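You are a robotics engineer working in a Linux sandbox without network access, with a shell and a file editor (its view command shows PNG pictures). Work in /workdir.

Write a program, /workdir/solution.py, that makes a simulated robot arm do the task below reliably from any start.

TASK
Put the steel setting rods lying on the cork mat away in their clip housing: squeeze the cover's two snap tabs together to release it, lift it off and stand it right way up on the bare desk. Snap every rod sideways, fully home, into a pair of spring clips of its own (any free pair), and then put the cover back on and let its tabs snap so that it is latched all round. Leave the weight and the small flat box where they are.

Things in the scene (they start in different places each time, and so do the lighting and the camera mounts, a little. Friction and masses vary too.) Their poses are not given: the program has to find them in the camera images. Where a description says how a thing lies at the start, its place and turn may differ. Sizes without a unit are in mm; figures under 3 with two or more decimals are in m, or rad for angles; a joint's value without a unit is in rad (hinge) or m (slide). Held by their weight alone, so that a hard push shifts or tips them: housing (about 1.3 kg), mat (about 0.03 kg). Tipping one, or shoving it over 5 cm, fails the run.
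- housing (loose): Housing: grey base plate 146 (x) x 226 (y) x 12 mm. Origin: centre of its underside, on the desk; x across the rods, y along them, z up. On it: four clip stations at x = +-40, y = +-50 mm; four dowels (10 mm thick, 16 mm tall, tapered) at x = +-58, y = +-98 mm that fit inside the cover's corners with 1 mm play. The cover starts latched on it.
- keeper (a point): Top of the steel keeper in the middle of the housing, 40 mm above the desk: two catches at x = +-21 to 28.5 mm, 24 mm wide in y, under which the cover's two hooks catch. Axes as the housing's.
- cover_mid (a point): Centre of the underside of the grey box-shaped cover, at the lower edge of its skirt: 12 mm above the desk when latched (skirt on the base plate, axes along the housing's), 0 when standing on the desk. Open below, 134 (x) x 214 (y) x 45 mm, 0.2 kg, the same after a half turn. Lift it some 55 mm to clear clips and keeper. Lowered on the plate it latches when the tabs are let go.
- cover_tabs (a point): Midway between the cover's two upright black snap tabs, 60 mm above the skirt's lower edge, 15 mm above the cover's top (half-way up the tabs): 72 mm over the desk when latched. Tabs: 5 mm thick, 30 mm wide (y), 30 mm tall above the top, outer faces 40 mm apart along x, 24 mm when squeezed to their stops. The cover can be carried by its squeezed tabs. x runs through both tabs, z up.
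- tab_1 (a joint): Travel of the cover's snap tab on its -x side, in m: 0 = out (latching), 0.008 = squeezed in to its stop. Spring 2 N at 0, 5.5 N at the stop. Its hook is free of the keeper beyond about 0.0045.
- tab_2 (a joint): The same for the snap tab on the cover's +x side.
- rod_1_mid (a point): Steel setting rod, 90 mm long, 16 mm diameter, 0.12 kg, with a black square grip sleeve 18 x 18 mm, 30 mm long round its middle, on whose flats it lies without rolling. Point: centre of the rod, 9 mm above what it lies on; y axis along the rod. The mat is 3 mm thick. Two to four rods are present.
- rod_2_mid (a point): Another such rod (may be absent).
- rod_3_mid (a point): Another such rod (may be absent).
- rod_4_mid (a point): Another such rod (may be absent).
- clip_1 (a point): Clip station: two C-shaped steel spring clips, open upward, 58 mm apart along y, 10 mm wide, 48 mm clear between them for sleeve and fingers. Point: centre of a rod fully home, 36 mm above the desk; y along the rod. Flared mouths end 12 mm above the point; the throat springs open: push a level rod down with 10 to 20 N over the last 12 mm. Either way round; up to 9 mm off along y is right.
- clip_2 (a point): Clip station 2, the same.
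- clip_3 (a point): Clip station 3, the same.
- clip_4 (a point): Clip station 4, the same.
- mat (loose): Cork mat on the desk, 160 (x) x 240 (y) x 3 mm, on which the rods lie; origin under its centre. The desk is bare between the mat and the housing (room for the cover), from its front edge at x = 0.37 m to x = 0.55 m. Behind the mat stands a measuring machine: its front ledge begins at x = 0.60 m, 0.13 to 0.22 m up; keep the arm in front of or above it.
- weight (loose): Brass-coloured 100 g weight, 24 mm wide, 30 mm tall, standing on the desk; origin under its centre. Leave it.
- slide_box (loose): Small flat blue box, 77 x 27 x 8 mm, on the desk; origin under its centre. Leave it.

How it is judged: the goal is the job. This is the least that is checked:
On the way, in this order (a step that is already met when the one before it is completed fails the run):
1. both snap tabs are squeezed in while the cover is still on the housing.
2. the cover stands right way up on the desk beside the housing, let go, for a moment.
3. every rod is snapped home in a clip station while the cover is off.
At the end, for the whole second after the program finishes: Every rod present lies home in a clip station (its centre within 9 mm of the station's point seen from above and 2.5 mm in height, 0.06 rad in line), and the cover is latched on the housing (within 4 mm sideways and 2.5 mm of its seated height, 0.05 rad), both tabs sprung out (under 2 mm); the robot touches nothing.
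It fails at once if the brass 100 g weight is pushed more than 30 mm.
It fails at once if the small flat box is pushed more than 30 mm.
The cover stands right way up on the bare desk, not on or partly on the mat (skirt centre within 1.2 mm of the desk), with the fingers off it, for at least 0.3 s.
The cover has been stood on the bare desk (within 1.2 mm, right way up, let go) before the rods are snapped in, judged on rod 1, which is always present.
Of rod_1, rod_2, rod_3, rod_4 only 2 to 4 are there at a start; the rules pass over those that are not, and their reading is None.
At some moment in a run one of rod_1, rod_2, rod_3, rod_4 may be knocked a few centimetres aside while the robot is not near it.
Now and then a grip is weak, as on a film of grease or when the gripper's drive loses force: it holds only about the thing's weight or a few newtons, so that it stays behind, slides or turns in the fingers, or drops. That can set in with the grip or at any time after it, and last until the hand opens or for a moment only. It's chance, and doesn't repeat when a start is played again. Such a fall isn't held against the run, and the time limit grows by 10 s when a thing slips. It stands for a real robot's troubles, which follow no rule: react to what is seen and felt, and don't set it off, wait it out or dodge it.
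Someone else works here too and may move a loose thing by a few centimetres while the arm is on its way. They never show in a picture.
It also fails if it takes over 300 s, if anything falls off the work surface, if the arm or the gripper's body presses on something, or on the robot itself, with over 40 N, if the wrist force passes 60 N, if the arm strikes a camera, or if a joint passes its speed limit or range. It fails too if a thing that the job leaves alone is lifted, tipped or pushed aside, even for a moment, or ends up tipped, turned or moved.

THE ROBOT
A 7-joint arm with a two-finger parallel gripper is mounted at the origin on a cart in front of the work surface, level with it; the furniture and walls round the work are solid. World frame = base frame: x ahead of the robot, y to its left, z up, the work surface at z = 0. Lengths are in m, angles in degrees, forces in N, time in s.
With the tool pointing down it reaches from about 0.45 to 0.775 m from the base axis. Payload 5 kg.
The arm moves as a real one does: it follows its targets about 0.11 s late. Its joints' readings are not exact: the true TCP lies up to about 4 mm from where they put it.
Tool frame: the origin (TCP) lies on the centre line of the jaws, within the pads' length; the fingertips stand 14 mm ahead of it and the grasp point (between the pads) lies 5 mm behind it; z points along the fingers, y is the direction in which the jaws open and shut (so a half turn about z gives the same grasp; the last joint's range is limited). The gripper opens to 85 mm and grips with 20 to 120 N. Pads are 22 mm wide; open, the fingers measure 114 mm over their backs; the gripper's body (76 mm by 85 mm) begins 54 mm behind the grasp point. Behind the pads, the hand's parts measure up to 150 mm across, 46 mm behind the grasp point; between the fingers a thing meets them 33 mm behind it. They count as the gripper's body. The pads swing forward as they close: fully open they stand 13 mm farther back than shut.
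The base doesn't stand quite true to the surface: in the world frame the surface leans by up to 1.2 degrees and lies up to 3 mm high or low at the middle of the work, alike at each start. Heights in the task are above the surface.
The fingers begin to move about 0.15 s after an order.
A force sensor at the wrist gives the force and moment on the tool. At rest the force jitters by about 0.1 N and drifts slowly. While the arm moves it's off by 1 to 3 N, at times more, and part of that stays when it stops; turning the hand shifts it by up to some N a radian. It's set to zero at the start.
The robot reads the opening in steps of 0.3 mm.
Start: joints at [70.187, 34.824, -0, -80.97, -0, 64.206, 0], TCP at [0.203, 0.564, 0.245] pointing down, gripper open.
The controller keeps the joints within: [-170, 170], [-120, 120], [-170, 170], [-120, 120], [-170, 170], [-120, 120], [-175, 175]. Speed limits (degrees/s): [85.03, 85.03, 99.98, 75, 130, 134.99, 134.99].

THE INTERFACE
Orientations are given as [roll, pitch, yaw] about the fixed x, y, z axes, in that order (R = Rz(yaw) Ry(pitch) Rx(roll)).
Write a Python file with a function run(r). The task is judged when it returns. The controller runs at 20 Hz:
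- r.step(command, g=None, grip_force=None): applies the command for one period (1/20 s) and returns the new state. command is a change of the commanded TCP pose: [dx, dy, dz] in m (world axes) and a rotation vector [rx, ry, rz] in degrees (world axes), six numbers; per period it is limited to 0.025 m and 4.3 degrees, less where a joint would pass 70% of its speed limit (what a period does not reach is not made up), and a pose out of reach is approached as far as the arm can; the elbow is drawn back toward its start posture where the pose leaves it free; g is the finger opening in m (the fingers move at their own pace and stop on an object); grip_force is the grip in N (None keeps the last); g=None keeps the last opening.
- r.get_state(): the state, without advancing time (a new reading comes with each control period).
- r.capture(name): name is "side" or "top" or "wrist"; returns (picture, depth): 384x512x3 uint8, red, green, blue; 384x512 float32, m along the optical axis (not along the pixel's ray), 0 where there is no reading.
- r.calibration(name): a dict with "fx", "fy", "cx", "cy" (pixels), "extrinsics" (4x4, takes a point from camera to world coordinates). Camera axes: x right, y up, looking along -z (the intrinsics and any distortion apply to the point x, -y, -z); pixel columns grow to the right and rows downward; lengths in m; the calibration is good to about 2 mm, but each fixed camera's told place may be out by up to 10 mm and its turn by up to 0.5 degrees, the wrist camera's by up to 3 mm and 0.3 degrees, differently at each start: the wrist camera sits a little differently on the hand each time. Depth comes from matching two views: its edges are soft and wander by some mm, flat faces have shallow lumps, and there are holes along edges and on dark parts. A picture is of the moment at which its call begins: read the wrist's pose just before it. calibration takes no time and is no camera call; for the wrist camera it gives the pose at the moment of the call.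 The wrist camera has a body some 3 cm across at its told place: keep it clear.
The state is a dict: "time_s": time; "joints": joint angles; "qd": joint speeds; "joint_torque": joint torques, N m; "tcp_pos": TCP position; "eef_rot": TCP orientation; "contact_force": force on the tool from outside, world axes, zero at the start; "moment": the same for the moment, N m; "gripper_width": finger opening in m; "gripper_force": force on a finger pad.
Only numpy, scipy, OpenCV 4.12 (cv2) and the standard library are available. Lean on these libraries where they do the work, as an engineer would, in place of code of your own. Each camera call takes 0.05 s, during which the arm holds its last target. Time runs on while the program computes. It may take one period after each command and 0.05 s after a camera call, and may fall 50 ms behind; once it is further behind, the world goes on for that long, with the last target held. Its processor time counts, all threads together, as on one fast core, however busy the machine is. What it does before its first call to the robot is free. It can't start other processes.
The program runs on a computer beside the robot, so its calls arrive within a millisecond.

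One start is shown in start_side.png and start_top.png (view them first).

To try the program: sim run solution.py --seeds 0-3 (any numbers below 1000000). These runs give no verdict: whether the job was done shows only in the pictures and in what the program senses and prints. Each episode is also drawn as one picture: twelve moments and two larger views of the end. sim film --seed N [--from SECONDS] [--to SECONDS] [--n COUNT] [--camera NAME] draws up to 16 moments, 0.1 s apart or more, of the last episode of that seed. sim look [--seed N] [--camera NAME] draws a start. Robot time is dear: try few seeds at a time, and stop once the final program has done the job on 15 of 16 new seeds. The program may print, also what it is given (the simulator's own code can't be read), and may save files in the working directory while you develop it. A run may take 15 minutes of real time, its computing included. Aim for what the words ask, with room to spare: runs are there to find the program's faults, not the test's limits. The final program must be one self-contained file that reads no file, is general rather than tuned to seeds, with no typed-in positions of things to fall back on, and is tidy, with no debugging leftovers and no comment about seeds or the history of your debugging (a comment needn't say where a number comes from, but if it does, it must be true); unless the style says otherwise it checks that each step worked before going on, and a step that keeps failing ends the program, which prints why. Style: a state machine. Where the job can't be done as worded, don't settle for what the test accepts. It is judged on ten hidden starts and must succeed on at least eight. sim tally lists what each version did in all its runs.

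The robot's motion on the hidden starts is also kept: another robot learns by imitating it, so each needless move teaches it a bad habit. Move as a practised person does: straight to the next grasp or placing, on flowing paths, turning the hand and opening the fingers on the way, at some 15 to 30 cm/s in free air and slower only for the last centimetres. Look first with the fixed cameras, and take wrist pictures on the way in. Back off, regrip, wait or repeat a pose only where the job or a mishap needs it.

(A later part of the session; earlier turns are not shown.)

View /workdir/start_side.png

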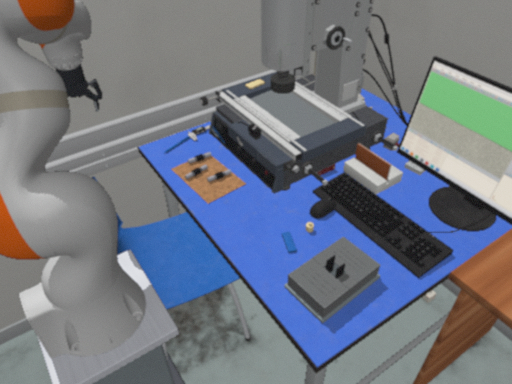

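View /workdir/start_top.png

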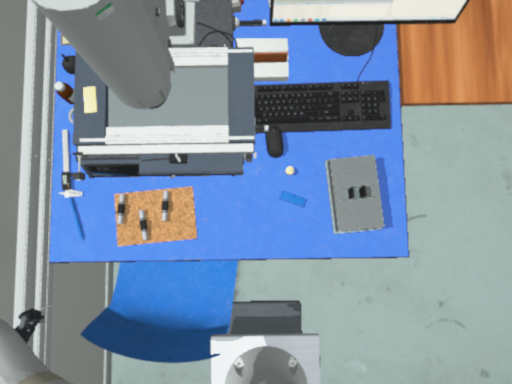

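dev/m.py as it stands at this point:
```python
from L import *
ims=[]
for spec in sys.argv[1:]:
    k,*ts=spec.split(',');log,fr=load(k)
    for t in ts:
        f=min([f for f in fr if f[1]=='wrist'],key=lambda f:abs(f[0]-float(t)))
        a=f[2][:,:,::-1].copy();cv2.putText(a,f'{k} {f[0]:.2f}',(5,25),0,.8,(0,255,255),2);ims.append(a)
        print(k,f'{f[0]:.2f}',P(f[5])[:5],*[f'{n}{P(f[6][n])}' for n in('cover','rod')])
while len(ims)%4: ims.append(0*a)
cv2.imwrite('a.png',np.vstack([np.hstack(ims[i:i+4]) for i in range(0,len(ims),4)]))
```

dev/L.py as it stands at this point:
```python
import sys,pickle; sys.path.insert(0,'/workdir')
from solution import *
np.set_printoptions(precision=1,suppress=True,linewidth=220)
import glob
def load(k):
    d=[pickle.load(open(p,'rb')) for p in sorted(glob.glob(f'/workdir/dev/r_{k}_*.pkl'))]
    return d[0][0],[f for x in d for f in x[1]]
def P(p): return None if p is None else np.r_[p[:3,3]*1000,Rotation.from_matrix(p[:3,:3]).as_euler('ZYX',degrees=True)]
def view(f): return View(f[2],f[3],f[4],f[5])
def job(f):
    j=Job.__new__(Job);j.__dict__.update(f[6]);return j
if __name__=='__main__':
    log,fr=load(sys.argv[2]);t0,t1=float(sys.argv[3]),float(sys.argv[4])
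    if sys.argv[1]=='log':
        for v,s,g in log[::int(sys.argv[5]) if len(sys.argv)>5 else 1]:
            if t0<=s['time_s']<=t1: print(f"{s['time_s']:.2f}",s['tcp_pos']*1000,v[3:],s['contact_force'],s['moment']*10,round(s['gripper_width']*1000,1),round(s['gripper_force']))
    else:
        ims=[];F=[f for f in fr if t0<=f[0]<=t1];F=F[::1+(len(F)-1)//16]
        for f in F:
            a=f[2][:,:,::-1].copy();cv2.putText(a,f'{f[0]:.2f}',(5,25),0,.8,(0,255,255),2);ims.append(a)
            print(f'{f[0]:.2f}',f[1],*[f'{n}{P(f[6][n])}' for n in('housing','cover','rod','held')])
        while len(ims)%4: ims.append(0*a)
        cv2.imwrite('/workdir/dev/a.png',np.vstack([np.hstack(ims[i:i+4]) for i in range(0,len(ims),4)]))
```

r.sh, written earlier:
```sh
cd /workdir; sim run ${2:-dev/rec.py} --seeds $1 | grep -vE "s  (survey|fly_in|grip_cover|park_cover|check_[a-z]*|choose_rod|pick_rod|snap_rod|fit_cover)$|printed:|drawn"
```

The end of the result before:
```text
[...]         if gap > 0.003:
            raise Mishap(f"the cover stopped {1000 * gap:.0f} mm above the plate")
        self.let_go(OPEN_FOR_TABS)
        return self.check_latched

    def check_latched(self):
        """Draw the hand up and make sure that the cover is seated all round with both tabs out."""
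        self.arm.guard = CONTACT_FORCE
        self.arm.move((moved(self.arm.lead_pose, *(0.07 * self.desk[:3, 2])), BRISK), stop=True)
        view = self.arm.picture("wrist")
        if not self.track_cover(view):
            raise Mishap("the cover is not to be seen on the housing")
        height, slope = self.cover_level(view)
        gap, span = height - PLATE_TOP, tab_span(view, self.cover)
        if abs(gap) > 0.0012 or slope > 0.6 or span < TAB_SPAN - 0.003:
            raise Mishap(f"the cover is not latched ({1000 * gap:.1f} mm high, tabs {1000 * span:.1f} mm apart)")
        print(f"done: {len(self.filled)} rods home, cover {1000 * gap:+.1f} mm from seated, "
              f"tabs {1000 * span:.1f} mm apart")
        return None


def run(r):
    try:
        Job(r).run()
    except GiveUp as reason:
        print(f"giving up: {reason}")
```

```bash
cd /workdir/dev; python3 m.py fe54,30,31.5,33.5,35 594d,84.5 74a2,51;  python3 L.py log fe54 31.6 32.8 2; python3 - <<'E'
from L import *
for k in('594d','74a2','af0b'):
    log,fr=load(k);f=fr[-1];j=job(f);view_=view(f);j.track_cover(view_)
    across = np.arange(-60, 61) * 0.0005
    grid = np.stack(np.broadcast_arrays(np.linspace(-0.004, 0.012, 9)[:, None], across, TAB_TOP), -1)
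    print(sample(view_.brightness, view_.project(apply(j.cover, grid))).mean(0).round().astype(int)[::2].tolist())
E
```

View /workdir/dev/a.png

```text
fe54 30.65 [ 581.  -244.4  211.3   -0.1   -0.5] cover[449.3  -3.9  -0.8 -89.9  -0.6   0. ] rod[ 620.1 -268.5  100.7   -5.8    0.5   -0.7]
fe54 31.35 [ 577.1 -222.7  198.7  -21.4    4.2] cover[449.3  -3.9  -0.8 -89.9  -0.6   0. ] rod[ 574.5 -208.4   51.5  -37.1    7.2   -0.5]
fe54 34.35 [ 579.3 -242.6  211.3   -0.4    0.2] cover[449.3  -3.9  -0.8 -89.9  -0.6   0. ] rod[ 574.4 -208.4   52.1  -37.2    7.2   -0.5]
fe54 35.05 [ 577.2 -222.1  198.6  -21.5    3.3] cover[449.3  -3.9  -0.8 -89.9  -0.6   0. ] rod[ 574.9 -207.8   51.4  -37.3    5.6   -0.5]
594d 84.05 [ 582.1 -244.3  146.3  -13.3   -0.4] cover[ 581.3 -246.    13.8  -13.3    0.    -0.7] rod[ 619.1 -281.4   98.9  -12.8    0.    -0.7]
74a2 50.55 [ 548.8 -292.6  146.9   -4.6    0.2] cover[ 548.9 -293.2   14.5   -4.5    0.1   -0.4] rod[ 597.2 -323.1   97.5   -4.6    0.1   -0.4]
31.60 [ 575.4 -211.1  134.5] [-36.3   6.9  -0.5] [-3.  -0.3 -0.4] [-0.8 -0.5 -0.2] 39.9 0
31.70 [ 574.9 -209.   114.3] [-37.7   7.   -0.5] [-2.8 -0.4 -1.2] [-0.8 -0.5 -0.1] 39.9 0
31.85 [ 574.6 -207.8   96.1] [-37.7   7.   -0.5] [-2.1 -0.9  0. ] [-1.  -0.5 -0.1] 39.9 0
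31.95 [ 574.6 -207.9   87.5] [-37.6   7.1  -0.5] [-2.2 -0.2 -0.1] [-0.9 -0.5 -0. ] 39.9 0
32.05 [ 574.8 -208.1   79.5] [-37.4   7.1  -0.5] [-2.4 -0.2  0.4] [-1.  -0.5 -0. ] 39.9 0
32.15 [ 574.9 -208.3   71.2] [-37.3   7.2  -0.5] [-1.7 -0.3 -0.4] [-0.9 -0.5 -0.1] 39.9 0
32.25 [ 574.9 -208.5   64.2] [-37.2   7.2  -0.5] [-2.3 -0.4 -1.1] [-1.  -0.6 -0. ] 39.9 0
32.35 [ 574.9 -208.6   60.6] [-37.2   7.2  -0.5] [-2.3 -1.  -0.9] [-1.  -0.5 -0.1] 39.9 0
32.55 [ 575.  -208.6   59.9] [-37.2   7.2  -0.5] [-2.9 -1.5  0.2] [-3.7  2.3  0.6] 26.7 1
32.65 [ 574.8 -208.8   60.1] [-37.2   7.2  -0.5] [-4.4 -2.3  3. ] [-4.5  5.6  1.3] 22.7 33
32.75 [ 574.8 -208.8   60.2] [-37.2   7.2  -0.5] [-4.3 -2.3  1.9] [-4.6  4.8  1.3] 22.7 33
[138, 137, 137, 134, 134, 139, 139, 139, 139, 138, 83, 34, 47, 45, 42, 35, 25, 25, 23, 36, 54, 82, 92, 90, 91, 90, 91, 90, 91, 90, 90, 90, 90, 91, 90, 91, 90, 91, 90, 91, 90, 91, 91, 82, 36, 15, 34, 46, 42, 39, 38, 78, 86, 139, 162, 163, 173, 178, 177, 176, 176]
[134, 134, 134, 134, 133, 134, 134, 133, 130, 117, 75, 26, 28, 28, 30, 23, 12, 14, 26, 50, 74, 87, 87, 87, 89, 89, 89, 90, 90, 90, 87, 84, 84, 85, 84, 85, 82, 80, 80, 81, 81, 81, 78, 46, 19, 13, 24, 29, 32, 31, 30, 62, 76, 151, 152, 153, 152, 153, 152, 153, 153]
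[108, 108, 107, 111, 110, 109, 108, 109, 109, 105, 58, 17, 16, 16, 17, 14, 10, 11, 23, 42, 72, 115, 116, 116, 112, 110, 113, 114, 114, 115, 115, 113, 115, 124, 124, 124, 124, 125, 125, 126, 116, 103, 101, 78, 29, 11, 18, 21, 20, 19, 26, 82, 76, 152, 163, 161, 163, 171, 167, 153, 153]
```

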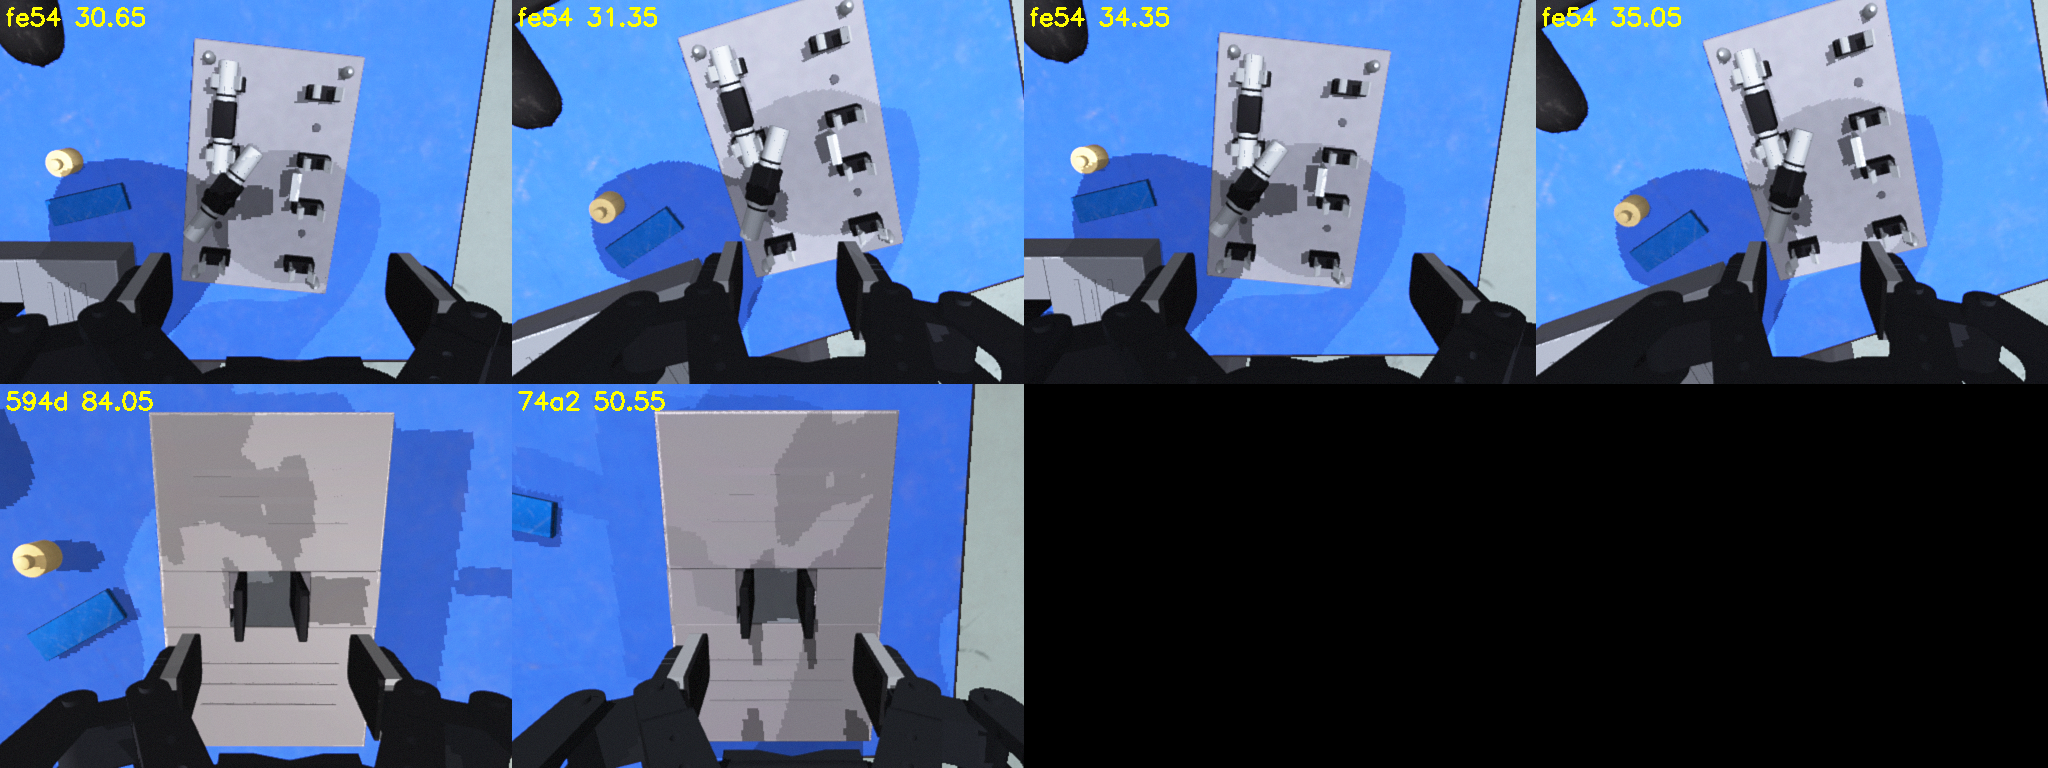

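```bash
cd /workdir && wc -l solution.py && sed -n 1,480p solution.py
```

```bash
cd /workdir && sed -n 480,900p solution.py
```

```bash
cd /workdir && sed -n '900,$p' solution.py; cat dev/r.sh dev/ed.py dev/rec.py
```

```text
1444 solution.py
"""Put the setting rods away in their clip housing and latch the cover on it.

A state machine (class Job) on top of a smooth path follower (class Arm) and
model-based vision (class View and the find_/fit_ functions).

Poses are 4x4 matrices. Every object's frame has x along its long side, y across
it (the way the jaws close on it) and z up. Lengths are in m, angles in degrees.
"""
from collections import deque
from functools import cached_property
from itertools import cycle, product

import cv2
import numpy as np
from scipy.spatial.transform import Rotation

cv2.setNumThreads(1)

PERIOD = 0.05

# The parts. A box is (half length, half width, bottom, top).
PLATE = (0.113, 0.073, 0.0, 0.012)
COVER = (0.107, 0.067, 0.0, 0.045)
PLATE_UNDER_COVER = (0.113, 0.073, -0.012, 0.0)
PLATE_TOP, COVER_TOP, TAB_TOP = 0.012, 0.045, 0.075
TAB_SPAN = 0.040
STATIONS = [(x, y, 0.036) for x in (-0.05, 0.05) for y in (-0.04, 0.04)]
SHAFT_RADIUS, SLEEVE_HALF = 0.008, 0.009
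MAX_SLIDE = 0.0055              # a seated rod farther off along its axis is put back in the middle

# The furniture.
DESK_FRONT, LEDGE_X = 0.37, 0.60
LANE_X = LEDGE_X - 0.065        # the hand passes the machine no farther out than this,
LANE_LEAN = 8.0                 # and leaning no more than this, or the wrist comes near to straight

# The hand, in the tool frame.
TIP_SHUT, TIP_OPEN, PAD_HALF, RUBBER_HALF, PAD_LENGTH = 0.014, 0.0005, 0.011, 0.010, 0.036
WRIST_JOINT = (0.0, 0.0, -0.2855)
WRIST_MIN_REACH = 0.425
CAMERA_RADIUS = 0.02
HAND = [((0, 0, -0.17), 0.05), ((0, 0, -0.11), 0.045)] + [     # as balls: flange, body, finger linkages
    ((0, y, z), 0.022) for y in (-0.05, 0.05) for z in (-0.05, -0.09)]

# Speeds (m/s, degrees/s), finger openings (m) and forces (N).
FAST, BRISK, DESCENT, NEAR, PRESS, CREEP = 0.27, 0.19, 0.13, 0.08, 0.028, 0.006
TURN_RATE = 56.0
OPEN_WIDE, OPEN_FOR_TABS, OPEN_FOR_ROD, OPEN_NARROW = 0.085, 0.060, 0.040, 0.026
EMPTY = 0.012                   # fingers nearer together than this hold nothing
COVER_GRIP, ROD_GRIP = 24.0, 35.0
BUMP_FORCE, CONTACT_FORCE = 16.0, 32.0


class Mishap(Exception):
    """A step went wrong in a way that is worth another try."""


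class Bump(Mishap):
    """The hand met something where it expected free air."""


class Slip(Mishap):
    """What the hand held has slid or dropped."""


class GiveUp(Exception):
    """The job cannot be finished."""


# ---------------------------------------------------------------- geometry

def frame(at=(0, 0, 0), yaw=0.0, pitch=0.0, roll=0.0):
    pose = np.eye(4)
    pose[:3, :3] = Rotation.from_euler("ZYX", [yaw, pitch, roll], degrees=True).as_matrix()
    pose[:3, 3] = at
    return pose


DOWN = frame(roll=180)
HALF_TURN = frame(yaw=180)
inv = np.linalg.inv


def apply(pose, points):
    points = np.asarray(points)
    pose = pose.astype(np.float32) if points.dtype == np.float32 else pose
    return points @ pose[:3, :3].T + pose[:3, 3]


def moved(pose, x=0.0, y=0.0, z=0.0):
    """The pose shifted along the world's axes."""
    pose = pose.copy()
    pose[:3, 3] += (x, y, z)
    return pose


def placed(pose, at):
    return moved(pose, *(np.asarray(at) - pose[:3, 3]))


def yaw_of(pose):
    return np.degrees(np.arctan2(pose[1, 0], pose[0, 0]))


def facing(pose, yaw):
    """Of the two equal poses of a symmetric thing, the one nearer to the yaw."""
    return pose if np.cos(np.radians(yaw_of(pose) - yaw)) >= 0 else pose @ HALF_TURN


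def apart(a, b):
    """Horizontal distance between two poses."""
    return np.linalg.norm(a[:2, 3] - b[:2, 3])


def slope_between(a, b):
    return np.degrees(np.arccos(np.clip(a[:3, 2] @ b[:3, 2], -1, 1)))


def plane_frame(plane):
    """The frame that lies in the plane z = a x + b y + c, over the origin."""
    a, b, c = plane
    return frame((0, 0, c), pitch=-np.degrees(np.arctan(a)), roll=np.degrees(np.arctan(b)))


def fit_plane(points, tolerance):
    """(a, b, c) of z = a x + b y + c through most of the points, and their share."""
    points = points[:: 1 + len(points) // 3000].astype(float)
    design = np.c_[points[:, :2], np.ones(len(points))]
    miss = np.abs(points[:, 2] - np.median(points[:, 2]))
    for _ in range(7):
        keep = miss <= max(tolerance, 1.5 * np.median(miss))
        plane = np.linalg.lstsq(design[keep], points[keep, 2], rcond=None)[0]
        miss = np.abs(points[:, 2] - design @ plane)
    return plane, np.mean(miss <= tolerance)


def robust_solve(jacobian, offsets, scale, prior):
    """Least squares that ignores outliers and leaves unobserved directions alone."""
    weights = np.ones(len(offsets))
    for _ in range(5):
        weighted = jacobian.T * weights
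        step = np.linalg.solve(weighted @ jacobian + np.diag(prior), weighted @ offsets)
        miss = np.abs(offsets - jacobian @ step)
        weights = 1 / (1 + (miss / max(scale, np.median(miss))) ** 2) ** 2
    return step, miss


# ------------------------------------------------------------------ vision

def disc(size):
    return cv2.getStructuringElement(cv2.MORPH_ELLIPSE, (size, size))


def sample(image, uv, interpolation=cv2.INTER_LINEAR):
    """Image values at pixel positions; NaN outside the picture."""
    grid = np.asarray(uv, np.float32).reshape(-1, uv.shape[-2], 2)
    values = cv2.remap(image, grid, None, interpolation, borderValue=np.nan)
    return values.reshape(uv.shape[:-1])


class View:
    """One colour and depth picture with the pose from which it was taken."""

    def __init__(self, rgb, depth, calibration, tool=None):
        self.rgb, self.depth, self.tool = rgb, depth, tool
        self.focal = np.array([calibration["fx"], calibration["fy"]])
        self.centre = np.array([calibration["cx"], calibration["cy"]])
        self.pose = np.array(calibration["extrinsics"]) @ DOWN

    def project(self, points):
        local = apply(inv(self.pose), points)
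        return local[..., :2] / local[..., 2:] * self.focal + self.centre

    def unproject(self, uv, depth):
        rays = (uv - self.centre.astype(uv.dtype)) / self.focal.astype(uv.dtype)
        return apply(self.pose, np.concatenate([rays * depth[..., None], depth[..., None]], -1))

    def pixels_per_metre(self, pose):
        return self.focal[0] / np.linalg.norm(pose[:3, 3] - self.pose[:3, 3])

    @cached_property
    def brightness(self):
        red, green, blue = cv2.split(self.rgb)
        return cv2.max(cv2.max(red, green), blue).astype(np.float32)

    @cached_property
    def blueness(self):
        """Blue against red, which shadows leave unchanged: > 0 on the desk, < 0 on cork."""
        red, _, blue = cv2.split(self.rgb.astype(np.float32))
        return (blue - red) / (blue + red + 20)

    @cached_property
    def colourfulness(self):
        """Over 1 on the desk and the mat, under 1 on grey, steel and black."""
        level = cv2.max(self.blueness / 0.23, self.blueness / -0.14)
        return cv2.morphologyEx(level, cv2.MORPH_CLOSE, np.ones((3, 3), np.uint8))

    @cached_property
    def trusted(self):
        """Pixels with a depth that is not smeared from the edge of something nearer."""
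        nearest = cv2.erode(np.where(self.depth > 0, self.depth, np.float32(9)), np.ones((5, 5), np.uint8))
        return (self.depth > 0) & (self.depth - nearest < 0.03)

    def cloud(self, stride):
        """World points (the fingers left out) and their blueness."""
        rows, columns = np.nonzero(self.trusted[::stride, ::stride])
        rows, columns = rows * stride, columns * stride
        points = self.unproject(np.c_[columns, rows].astype(np.float32), self.depth[rows, columns])
        blueness = self.blueness[rows, columns]
        if self.tool is None:
            return points, blueness
        local = apply(inv(self.tool), points)
        keep = (local[:, 2] > TIP_SHUT + 0.003) | (np.abs(local[:, 0]) > 0.045)
        return points[keep], blueness[keep]

    @cached_property
    def points(self):
        return self.cloud(2 if self.tool is not None else 1)[0]

    def desk_points(self, desk):
        points, blueness = self.cloud(4)
        height = apply(inv(desk), points)[:, 2]
        return points[(blueness > 0.3) & (np.abs(height) < 0.03) & (points[:, 0] > DESK_FRONT + 0.02)]

    def level_with(self, desk):
        """Correct a fixed camera's pose so that it sees the desk where the desk is."""
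        seen = plane_frame(fit_plane(self.desk_points(desk), 0.006)[0])
        self.pose = desk @ inv(seen) @ self.pose

    def surface(self, pose, xs, ys, z):
        """The points seen at a grid of places on a level of the pose, in that pose's frame."""
        grid = np.stack(np.broadcast_arrays(np.asarray(xs)[:, None], np.asarray(ys), z), -1)
        uv = np.round(self.project(apply(pose, grid)))
        depth = sample(self.depth, uv, cv2.INTER_NEAREST)
        seen = depth > 0
        return apply(inv(pose), self.unproject(uv[seen], depth[seen]))


class Map:
    """A square grid on the desk, for looking at a view from straight above."""

    def __init__(self, desk, low, high, cell):
        self.desk, self.low, self.cell = desk, np.asarray(low, float), cell
        self.shape = tuple(np.ceil((np.asarray(high) - self.low) / cell).astype(int))

    def heights(self, view):
        points = apply(inv(self.desk), view.points)
        index = np.round((points[:, :2] - self.low) / self.cell).astype(int)
        keep = np.all((index >= 0) & (index < self.shape), axis=1)
        heights = np.zeros(self.shape, np.float32)
        np.maximum.at(heights, tuple(index[keep].T), points[keep, 2])
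        return cv2.morphologyEx(heights, cv2.MORPH_CLOSE, np.ones((3, 3), np.uint8))

    def places(self):
        return np.moveaxis(np.indices(self.shape), 0, -1) * self.cell + self.low

    def paint(self, view, image, height):
        points = np.dstack([self.places(), np.full(self.shape, height)])
        return sample(image, view.project(apply(self.desk, points)))

    def blobs(self, mask):
        """(pose on the desk, length, width, cells) of the rectangle round each blob."""
        count, labels = cv2.connectedComponents(mask.astype(np.uint8))
        for label in range(1, count):
            cells = labels == label
            centre, (a, b), angle = cv2.minAreaRect(np.argwhere(cells).astype(np.float32))
            pose = frame((*(np.array(centre) * self.cell + self.low), 0), angle if a > b else angle + 90)
            yield facing(self.desk @ pose, 0), (max(a, b) + 1) * self.cell, (min(a, b) + 1) * self.cell, cells


def profiles(image, uv, normals, reach):
    steps = np.arange(-reach, reach + 1)
    return steps, sample(image, uv[:, None] + steps[:, None] * normals[:, None])


def find_mount_error(view, opening):
    """Where the wrist camera sits against its told place (tool frame), from the open pads' edges."""
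    points, along, outward = [], [], []
    for side in (-1, 1):
        y = side * opening / 2
        for t in np.linspace(-0.8, 0.8, 9):
            points += [(t * RUBBER_HALF, y, TIP_OPEN), (RUBBER_HALF, y + side * (0.0035 + 0.002 * t), TIP_OPEN),
                       (-RUBBER_HALF, y, TIP_OPEN - (0.3 + 0.25 * t) * PAD_LENGTH)]
            along += [(1, 0, 0), (0, 1, 0), (0, 0, 1)]
            outward += [(0, -side, 0), (1, 0, 0), (0, -side, 0)]
    points, error = np.array(points), np.zeros(3)

    def pixels(shift=0.0):
        return view.project(apply(view.tool, points - error + shift))

    image = cv2.GaussianBlur(np.log(view.brightness + 40), (3, 3), 0)
    for reach in (14, 6, 3):
        uv = pixels()
        normals = (pixels(1e-3 * np.array(along)) - uv)[:, ::-1] * (1, -1)
        normals *= np.sign(np.sum(normals * (pixels(1e-3 * np.array(outward)) - uv), 1))[:, None]
        normals /= np.linalg.norm(normals, axis=1)[:, None]
        steps, values = profiles(image, uv, normals, reach)
        rise = np.nan_to_num(np.diff(values)).clip(0)
        rise = np.where(rise > 0.6 * rise.max(1, keepdims=True), rise, 0) + 1e-9
        offsets = rise @ (steps[:-1] + 0.5) / rise.sum(1)
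        jacobian = np.stack([np.sum((pixels(-1e-4 * axis) - uv) * normals, 1) / 1e-4 for axis in np.eye(3)], 1)
        step, miss = robust_solve(jacobian, offsets, 0.7, [1e4] * 3)
        error += step
    return error if np.median(miss) < 1 and np.abs(error).max() < 0.006 else np.zeros(3)


def outline(view, pose, boxes):
    """Points along the silhouette of the boxes: in the pose's frame, as pixels, and pixel normals."""
    corners = np.array([corner for a, b, low, high in boxes for corner in product((-a, a), (-b, b), (low, high))])
    pixels = view.project(apply(pose, corners))
    hull = cv2.convexHull(pixels.astype(np.float32), returnPoints=False).ravel()
    points, normals = [], []
    for i, j in zip(hull, np.roll(hull, -1)):
        edge = corners[j] - corners[i]
        if np.count_nonzero(edge) > 1 or edge[2]:
            continue
        normal = (pixels[j] - pixels[i])[::-1] * (1, -1)
        normal *= np.sign(normal @ (pixels[i] - pixels.mean(0))) / np.linalg.norm(normal)
        for t in np.linspace(0.05, 0.95, int(np.linalg.norm(edge) / 0.006)):
            points.append(corners[i] + t * edge)
            normals.append(normal)
    return np.array(points), view.project(apply(pose, points)), np.array(normals)


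def fit_outline(view, pose, boxes, search=0.06):
    """Slide and turn the pose until its silhouette lies on the grey-to-colour edges.

    A margin all round is fitted too, as blur and glare make a thing look larger or smaller.
    Returns the pose and the number of points that agree on (the sides, the ends)."""
    low, high = min(box[2] for box in boxes), max(box[3] for box in boxes)
    nudges = [frame((1e-4, 0, 0)), frame((0, 1e-4, 0)), frame(yaw=np.degrees(1e-4))]
    scale = view.pixels_per_metre(pose)
    prior = np.r_[np.array([0.1, 0.1, 0.001]) * scale ** 2, 0.5]
    for distance in (search, search / 2, search / 4, 0.006, 0.003):
        points, uv, normals = outline(view, pose, boxes)
        steps, values = profiles(view.colourfulness, uv, normals, int(distance * scale) + 5)
        grey = values < 1
        crossing = grey[:, :-3] & grey[:, 1:-2] & grey[:, 2:-1] & (values[:, 3:] >= 1)
        index = np.where(crossing, np.abs(steps[2:-1] + 0.5), np.inf).argmin(1) + 2
        rows = np.arange(len(uv))
        inner, outer = values[rows, index], values[rows, index + 1]
        found = crossing.any(1)
        offsets = steps[index] + np.where(found, (1 - inner) / np.maximum(outer - inner, 1e-6), 0)
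        inside = uv + (offsets - 4)[:, None] * normals
        height = apply(inv(pose), view.unproject(inside, sample(view.depth, inside, cv2.INTER_NEAREST)))[:, 2]
        found &= (height > low - 0.01) & (height < high + 0.012)
        if found.sum() < 12:
            return pose, (0, 0)
        jacobian = np.stack([np.sum((view.project(apply(pose @ nudge, points)) - uv) * normals, 1) / 1e-4
                             for nudge in nudges] + [np.ones(len(uv))], 1)
        step, miss = robust_solve(jacobian[found], offsets[found], 1.0, prior)
        pose = pose @ frame((step[0], step[1], 0), np.degrees(step[2]))
    agreed = np.abs(points[found][miss < max(0.8, 0.0012 * scale)])
    on_end = np.isin(agreed[:, 0], [box[0] for box in boxes])
    return pose, (int((~on_end).sum()), int(on_end.sum()))


def fit_top(view, pose, box, band):
    """The pose raised and tilted onto the box's top face as seen in depth, or None."""
    length, width, _, top = box
    points = view.surface(pose, np.linspace(-0.93, 0.93, 50) * length, np.linspace(-0.9, 0.9, 30) * width, top)
    points = points[np.abs(points[:, 2] - top) < band] - (0, 0, top)
    if len(points) < 200:
        return None
    plane, share = fit_plane(points, 0.0018)
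    if share < 0.6:
        return None
    return pose @ frame((0, 0, top)) @ plane_frame(plane) @ frame((0, 0, -top))


def find_cover(view, desk, low, high):
    """Rough pose of the cover, level or tilted, in a part of the desk, or None."""
    grid = Map(desk, low, high, 0.004)
    heights = grid.heights(view)
    raised = ((heights > 0.03) & (heights < 0.125)).astype(np.uint8)
    raised = cv2.morphologyEx(cv2.morphologyEx(raised, cv2.MORPH_OPEN, disc(9)), cv2.MORPH_CLOSE, disc(15))
    places = grid.places()
    tolerance = 0.003 if view.tool is not None else 0.01
    best, least = None, 0.06
    for _, length, width, cells in grid.blobs(raised):
        if length < 0.15 or width < 0.1:
            continue
        inner = cv2.erode(cells.astype(np.uint8), disc(7)) > 0
        plane, _ = fit_plane(np.c_[places[inner], heights[inner]], tolerance)
        top = (cells & (np.abs(heights - places @ plane[:2] - plane[2]) < tolerance)).astype(np.uint8)
        top = cv2.morphologyEx(cv2.morphologyEx(top, cv2.MORPH_OPEN, disc(5)), cv2.MORPH_CLOSE, disc(15))
        for pose, length, width, _ in grid.blobs(top):
            misfit = abs(length - 2 * COVER[0]) + abs(width - 2 * COVER[1])
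            if misfit < least:
                x, y, _ = apply(inv(desk), pose[:3, 3])
                face = placed(plane_frame(plane), (x, y, plane @ (x, y, 1))) @ frame(yaw=yaw_of(pose))
                best, least = desk @ face @ frame((0, 0, -COVER_TOP)), misfit
    return best


def line_kernel(cells, angle):
    kernel = np.zeros((cells, cells), np.uint8)
    half = np.array([np.sin(angle), np.cos(angle)]) * (cells // 2)
    cv2.line(kernel, *[np.round(cells // 2 + sign * half).astype(int).tolist() for sign in (-1, 1)], 1)
    return kernel


def bars(grid, mask):
    """The blobs of a mask that hold a straight bar of nearly a rod's length."""
    core = cv2.erode(mask.astype(np.uint8), disc(3), borderValue=0)
    cells = int(0.066 / grid.cell) | 1
    for angle in np.arange(0, np.pi, np.pi / 24):
        middles = cv2.erode(core, line_kernel(cells, angle), borderValue=0)
        if middles.any():
            count, _, stats, centres = cv2.connectedComponentsWithStats(middles)
            for label in range(1, count):
                at = centres[label][::-1] * grid.cell + grid.low
                yield stats[label, cv2.CC_STAT_AREA], facing(grid.desk @ frame((*at, 0), np.degrees(angle)), 0)


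def centre_on_sleeve(view, rod):
    """The rod's pose slid along its axis onto the black sleeve, or None if there is no sleeve."""
    along = np.arange(-66, 67) * 1e-3
    grid = np.stack(np.broadcast_arrays(along[:, None], [-0.003, 0, 0.003], SHAFT_RADIUS), -1)
    shade = np.log(sample(view.brightness, view.project(apply(rod, grid))) + 20).mean(1)
    offset = np.arange(-40, 41)
    sleeve = np.abs(offset) <= 15
    ahead, behind = offset > 15, offset < -15
    windows = np.lib.stride_tricks.sliding_window_view(shade, len(offset))
    dark, front, back = (windows[:, part].mean(1) for part in (sleeve, ahead, behind))
    best = np.argmax(np.nan_to_num(front + back - 2 * dark, nan=-1))
    if not min(front[best], back[best]) - dark[best] > 0.2:
        return None
    return rod @ frame((along[best + 40], 0, 0))


def fit_ridge(points, rod):
    """The rod's pose moved across, turned and tilted onto the ridge that the points form."""
    for half_width, half_height in ((0.013, 0.016), (0.011, 0.007), (0.011, 0.006)):
        local = apply(inv(rod), points)
        local = local[(np.abs(local[:, 0]) < 0.041) & (np.abs(local[:, 1]) < half_width)
                      & (np.abs(local[:, 2] - SHAFT_RADIUS) < half_height)]
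        ends = []
        for side in (-1, 1):
            shaft = local[side * local[:, 0] > 0.018]
            if len(shaft) < 20:
                return None
            top = np.percentile(shaft[:, 2], 75)
            crest = shaft[shaft[:, 2] > top - 0.004]
            ends.append(np.array([*crest[:, :2].mean(0), top - SHAFT_RADIUS]))
        run = ends[1] - ends[0]
        rod = rod @ frame(ends[0] - run * ends[0][0] / run[0], np.degrees(np.arctan2(run[1], run[0])),
                          -np.degrees(np.arctan2(run[2], run[0])))
    return rod


def is_ridge(view, rod):
    """Whether depth shows a rod's crest all along the pose, and nothing at that height on either side."""
    along = np.linspace(-0.04, 0.04, 33)
    crest = view.surface(rod, along, [-0.002, 0, 0.002], SHAFT_RADIUS)[:, 2] - SHAFT_RADIUS
    flanks = [view.surface(rod, along, [y], SHAFT_RADIUS)[:, 2] for y in (-0.014, 0.014)]
    below = [np.sum(flank < 0.002) / len(along) for flank in flanks]
    level = [np.sum(np.abs(flank - SHAFT_RADIUS) < 0.004) / len(along) for flank in flanks]
    walled = [np.sum((flank > 0.014) & (flank < 0.045)) / len(along) for flank in flanks]
    return (np.sum(np.abs(crest) < 0.003) > 0.6 * 3 * len(along) and np.mean(crest < -0.005) < 0.08
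            and max(below) > 0.35 and min(np.add(below, walled)) > 0.35 and max(level) < 0.3)


def fit_rod(view, rod):
    """Exact pose of the rod that lies about where the pose stands on the desk, or None."""
    points = view.points[np.all(np.abs(view.points[:, :2] - rod[:2, 3]) < 0.07, axis=1)]
    local = apply(inv(rod), points)
    crest = local[(np.abs(local[:, 0]) < 0.033) & (np.abs(local[:, 1]) < 0.005), 2]
    if len(crest) < 40:
        return None
    rod = fit_ridge(points, rod @ frame((0, 0, np.median(crest) - SHAFT_RADIUS)))
    rod = None if rod is None else centre_on_sleeve(view, rod)
    rod = None if rod is None else fit_ridge(points, rod)
    return rod if rod is not None and is_ridge(view, rod) else None


def find_rods(view, desk, low, high):
    """Poses of the rods in a part of the desk: ridges for the wrist camera, grey bars from afar."""
    close = view.tool is not None
    grid = Map(desk, low, high, 0.002 if close else 0.003)
    wide = np.ones((int(0.045 / grid.cell) | 1,) * 2, np.uint8)
```

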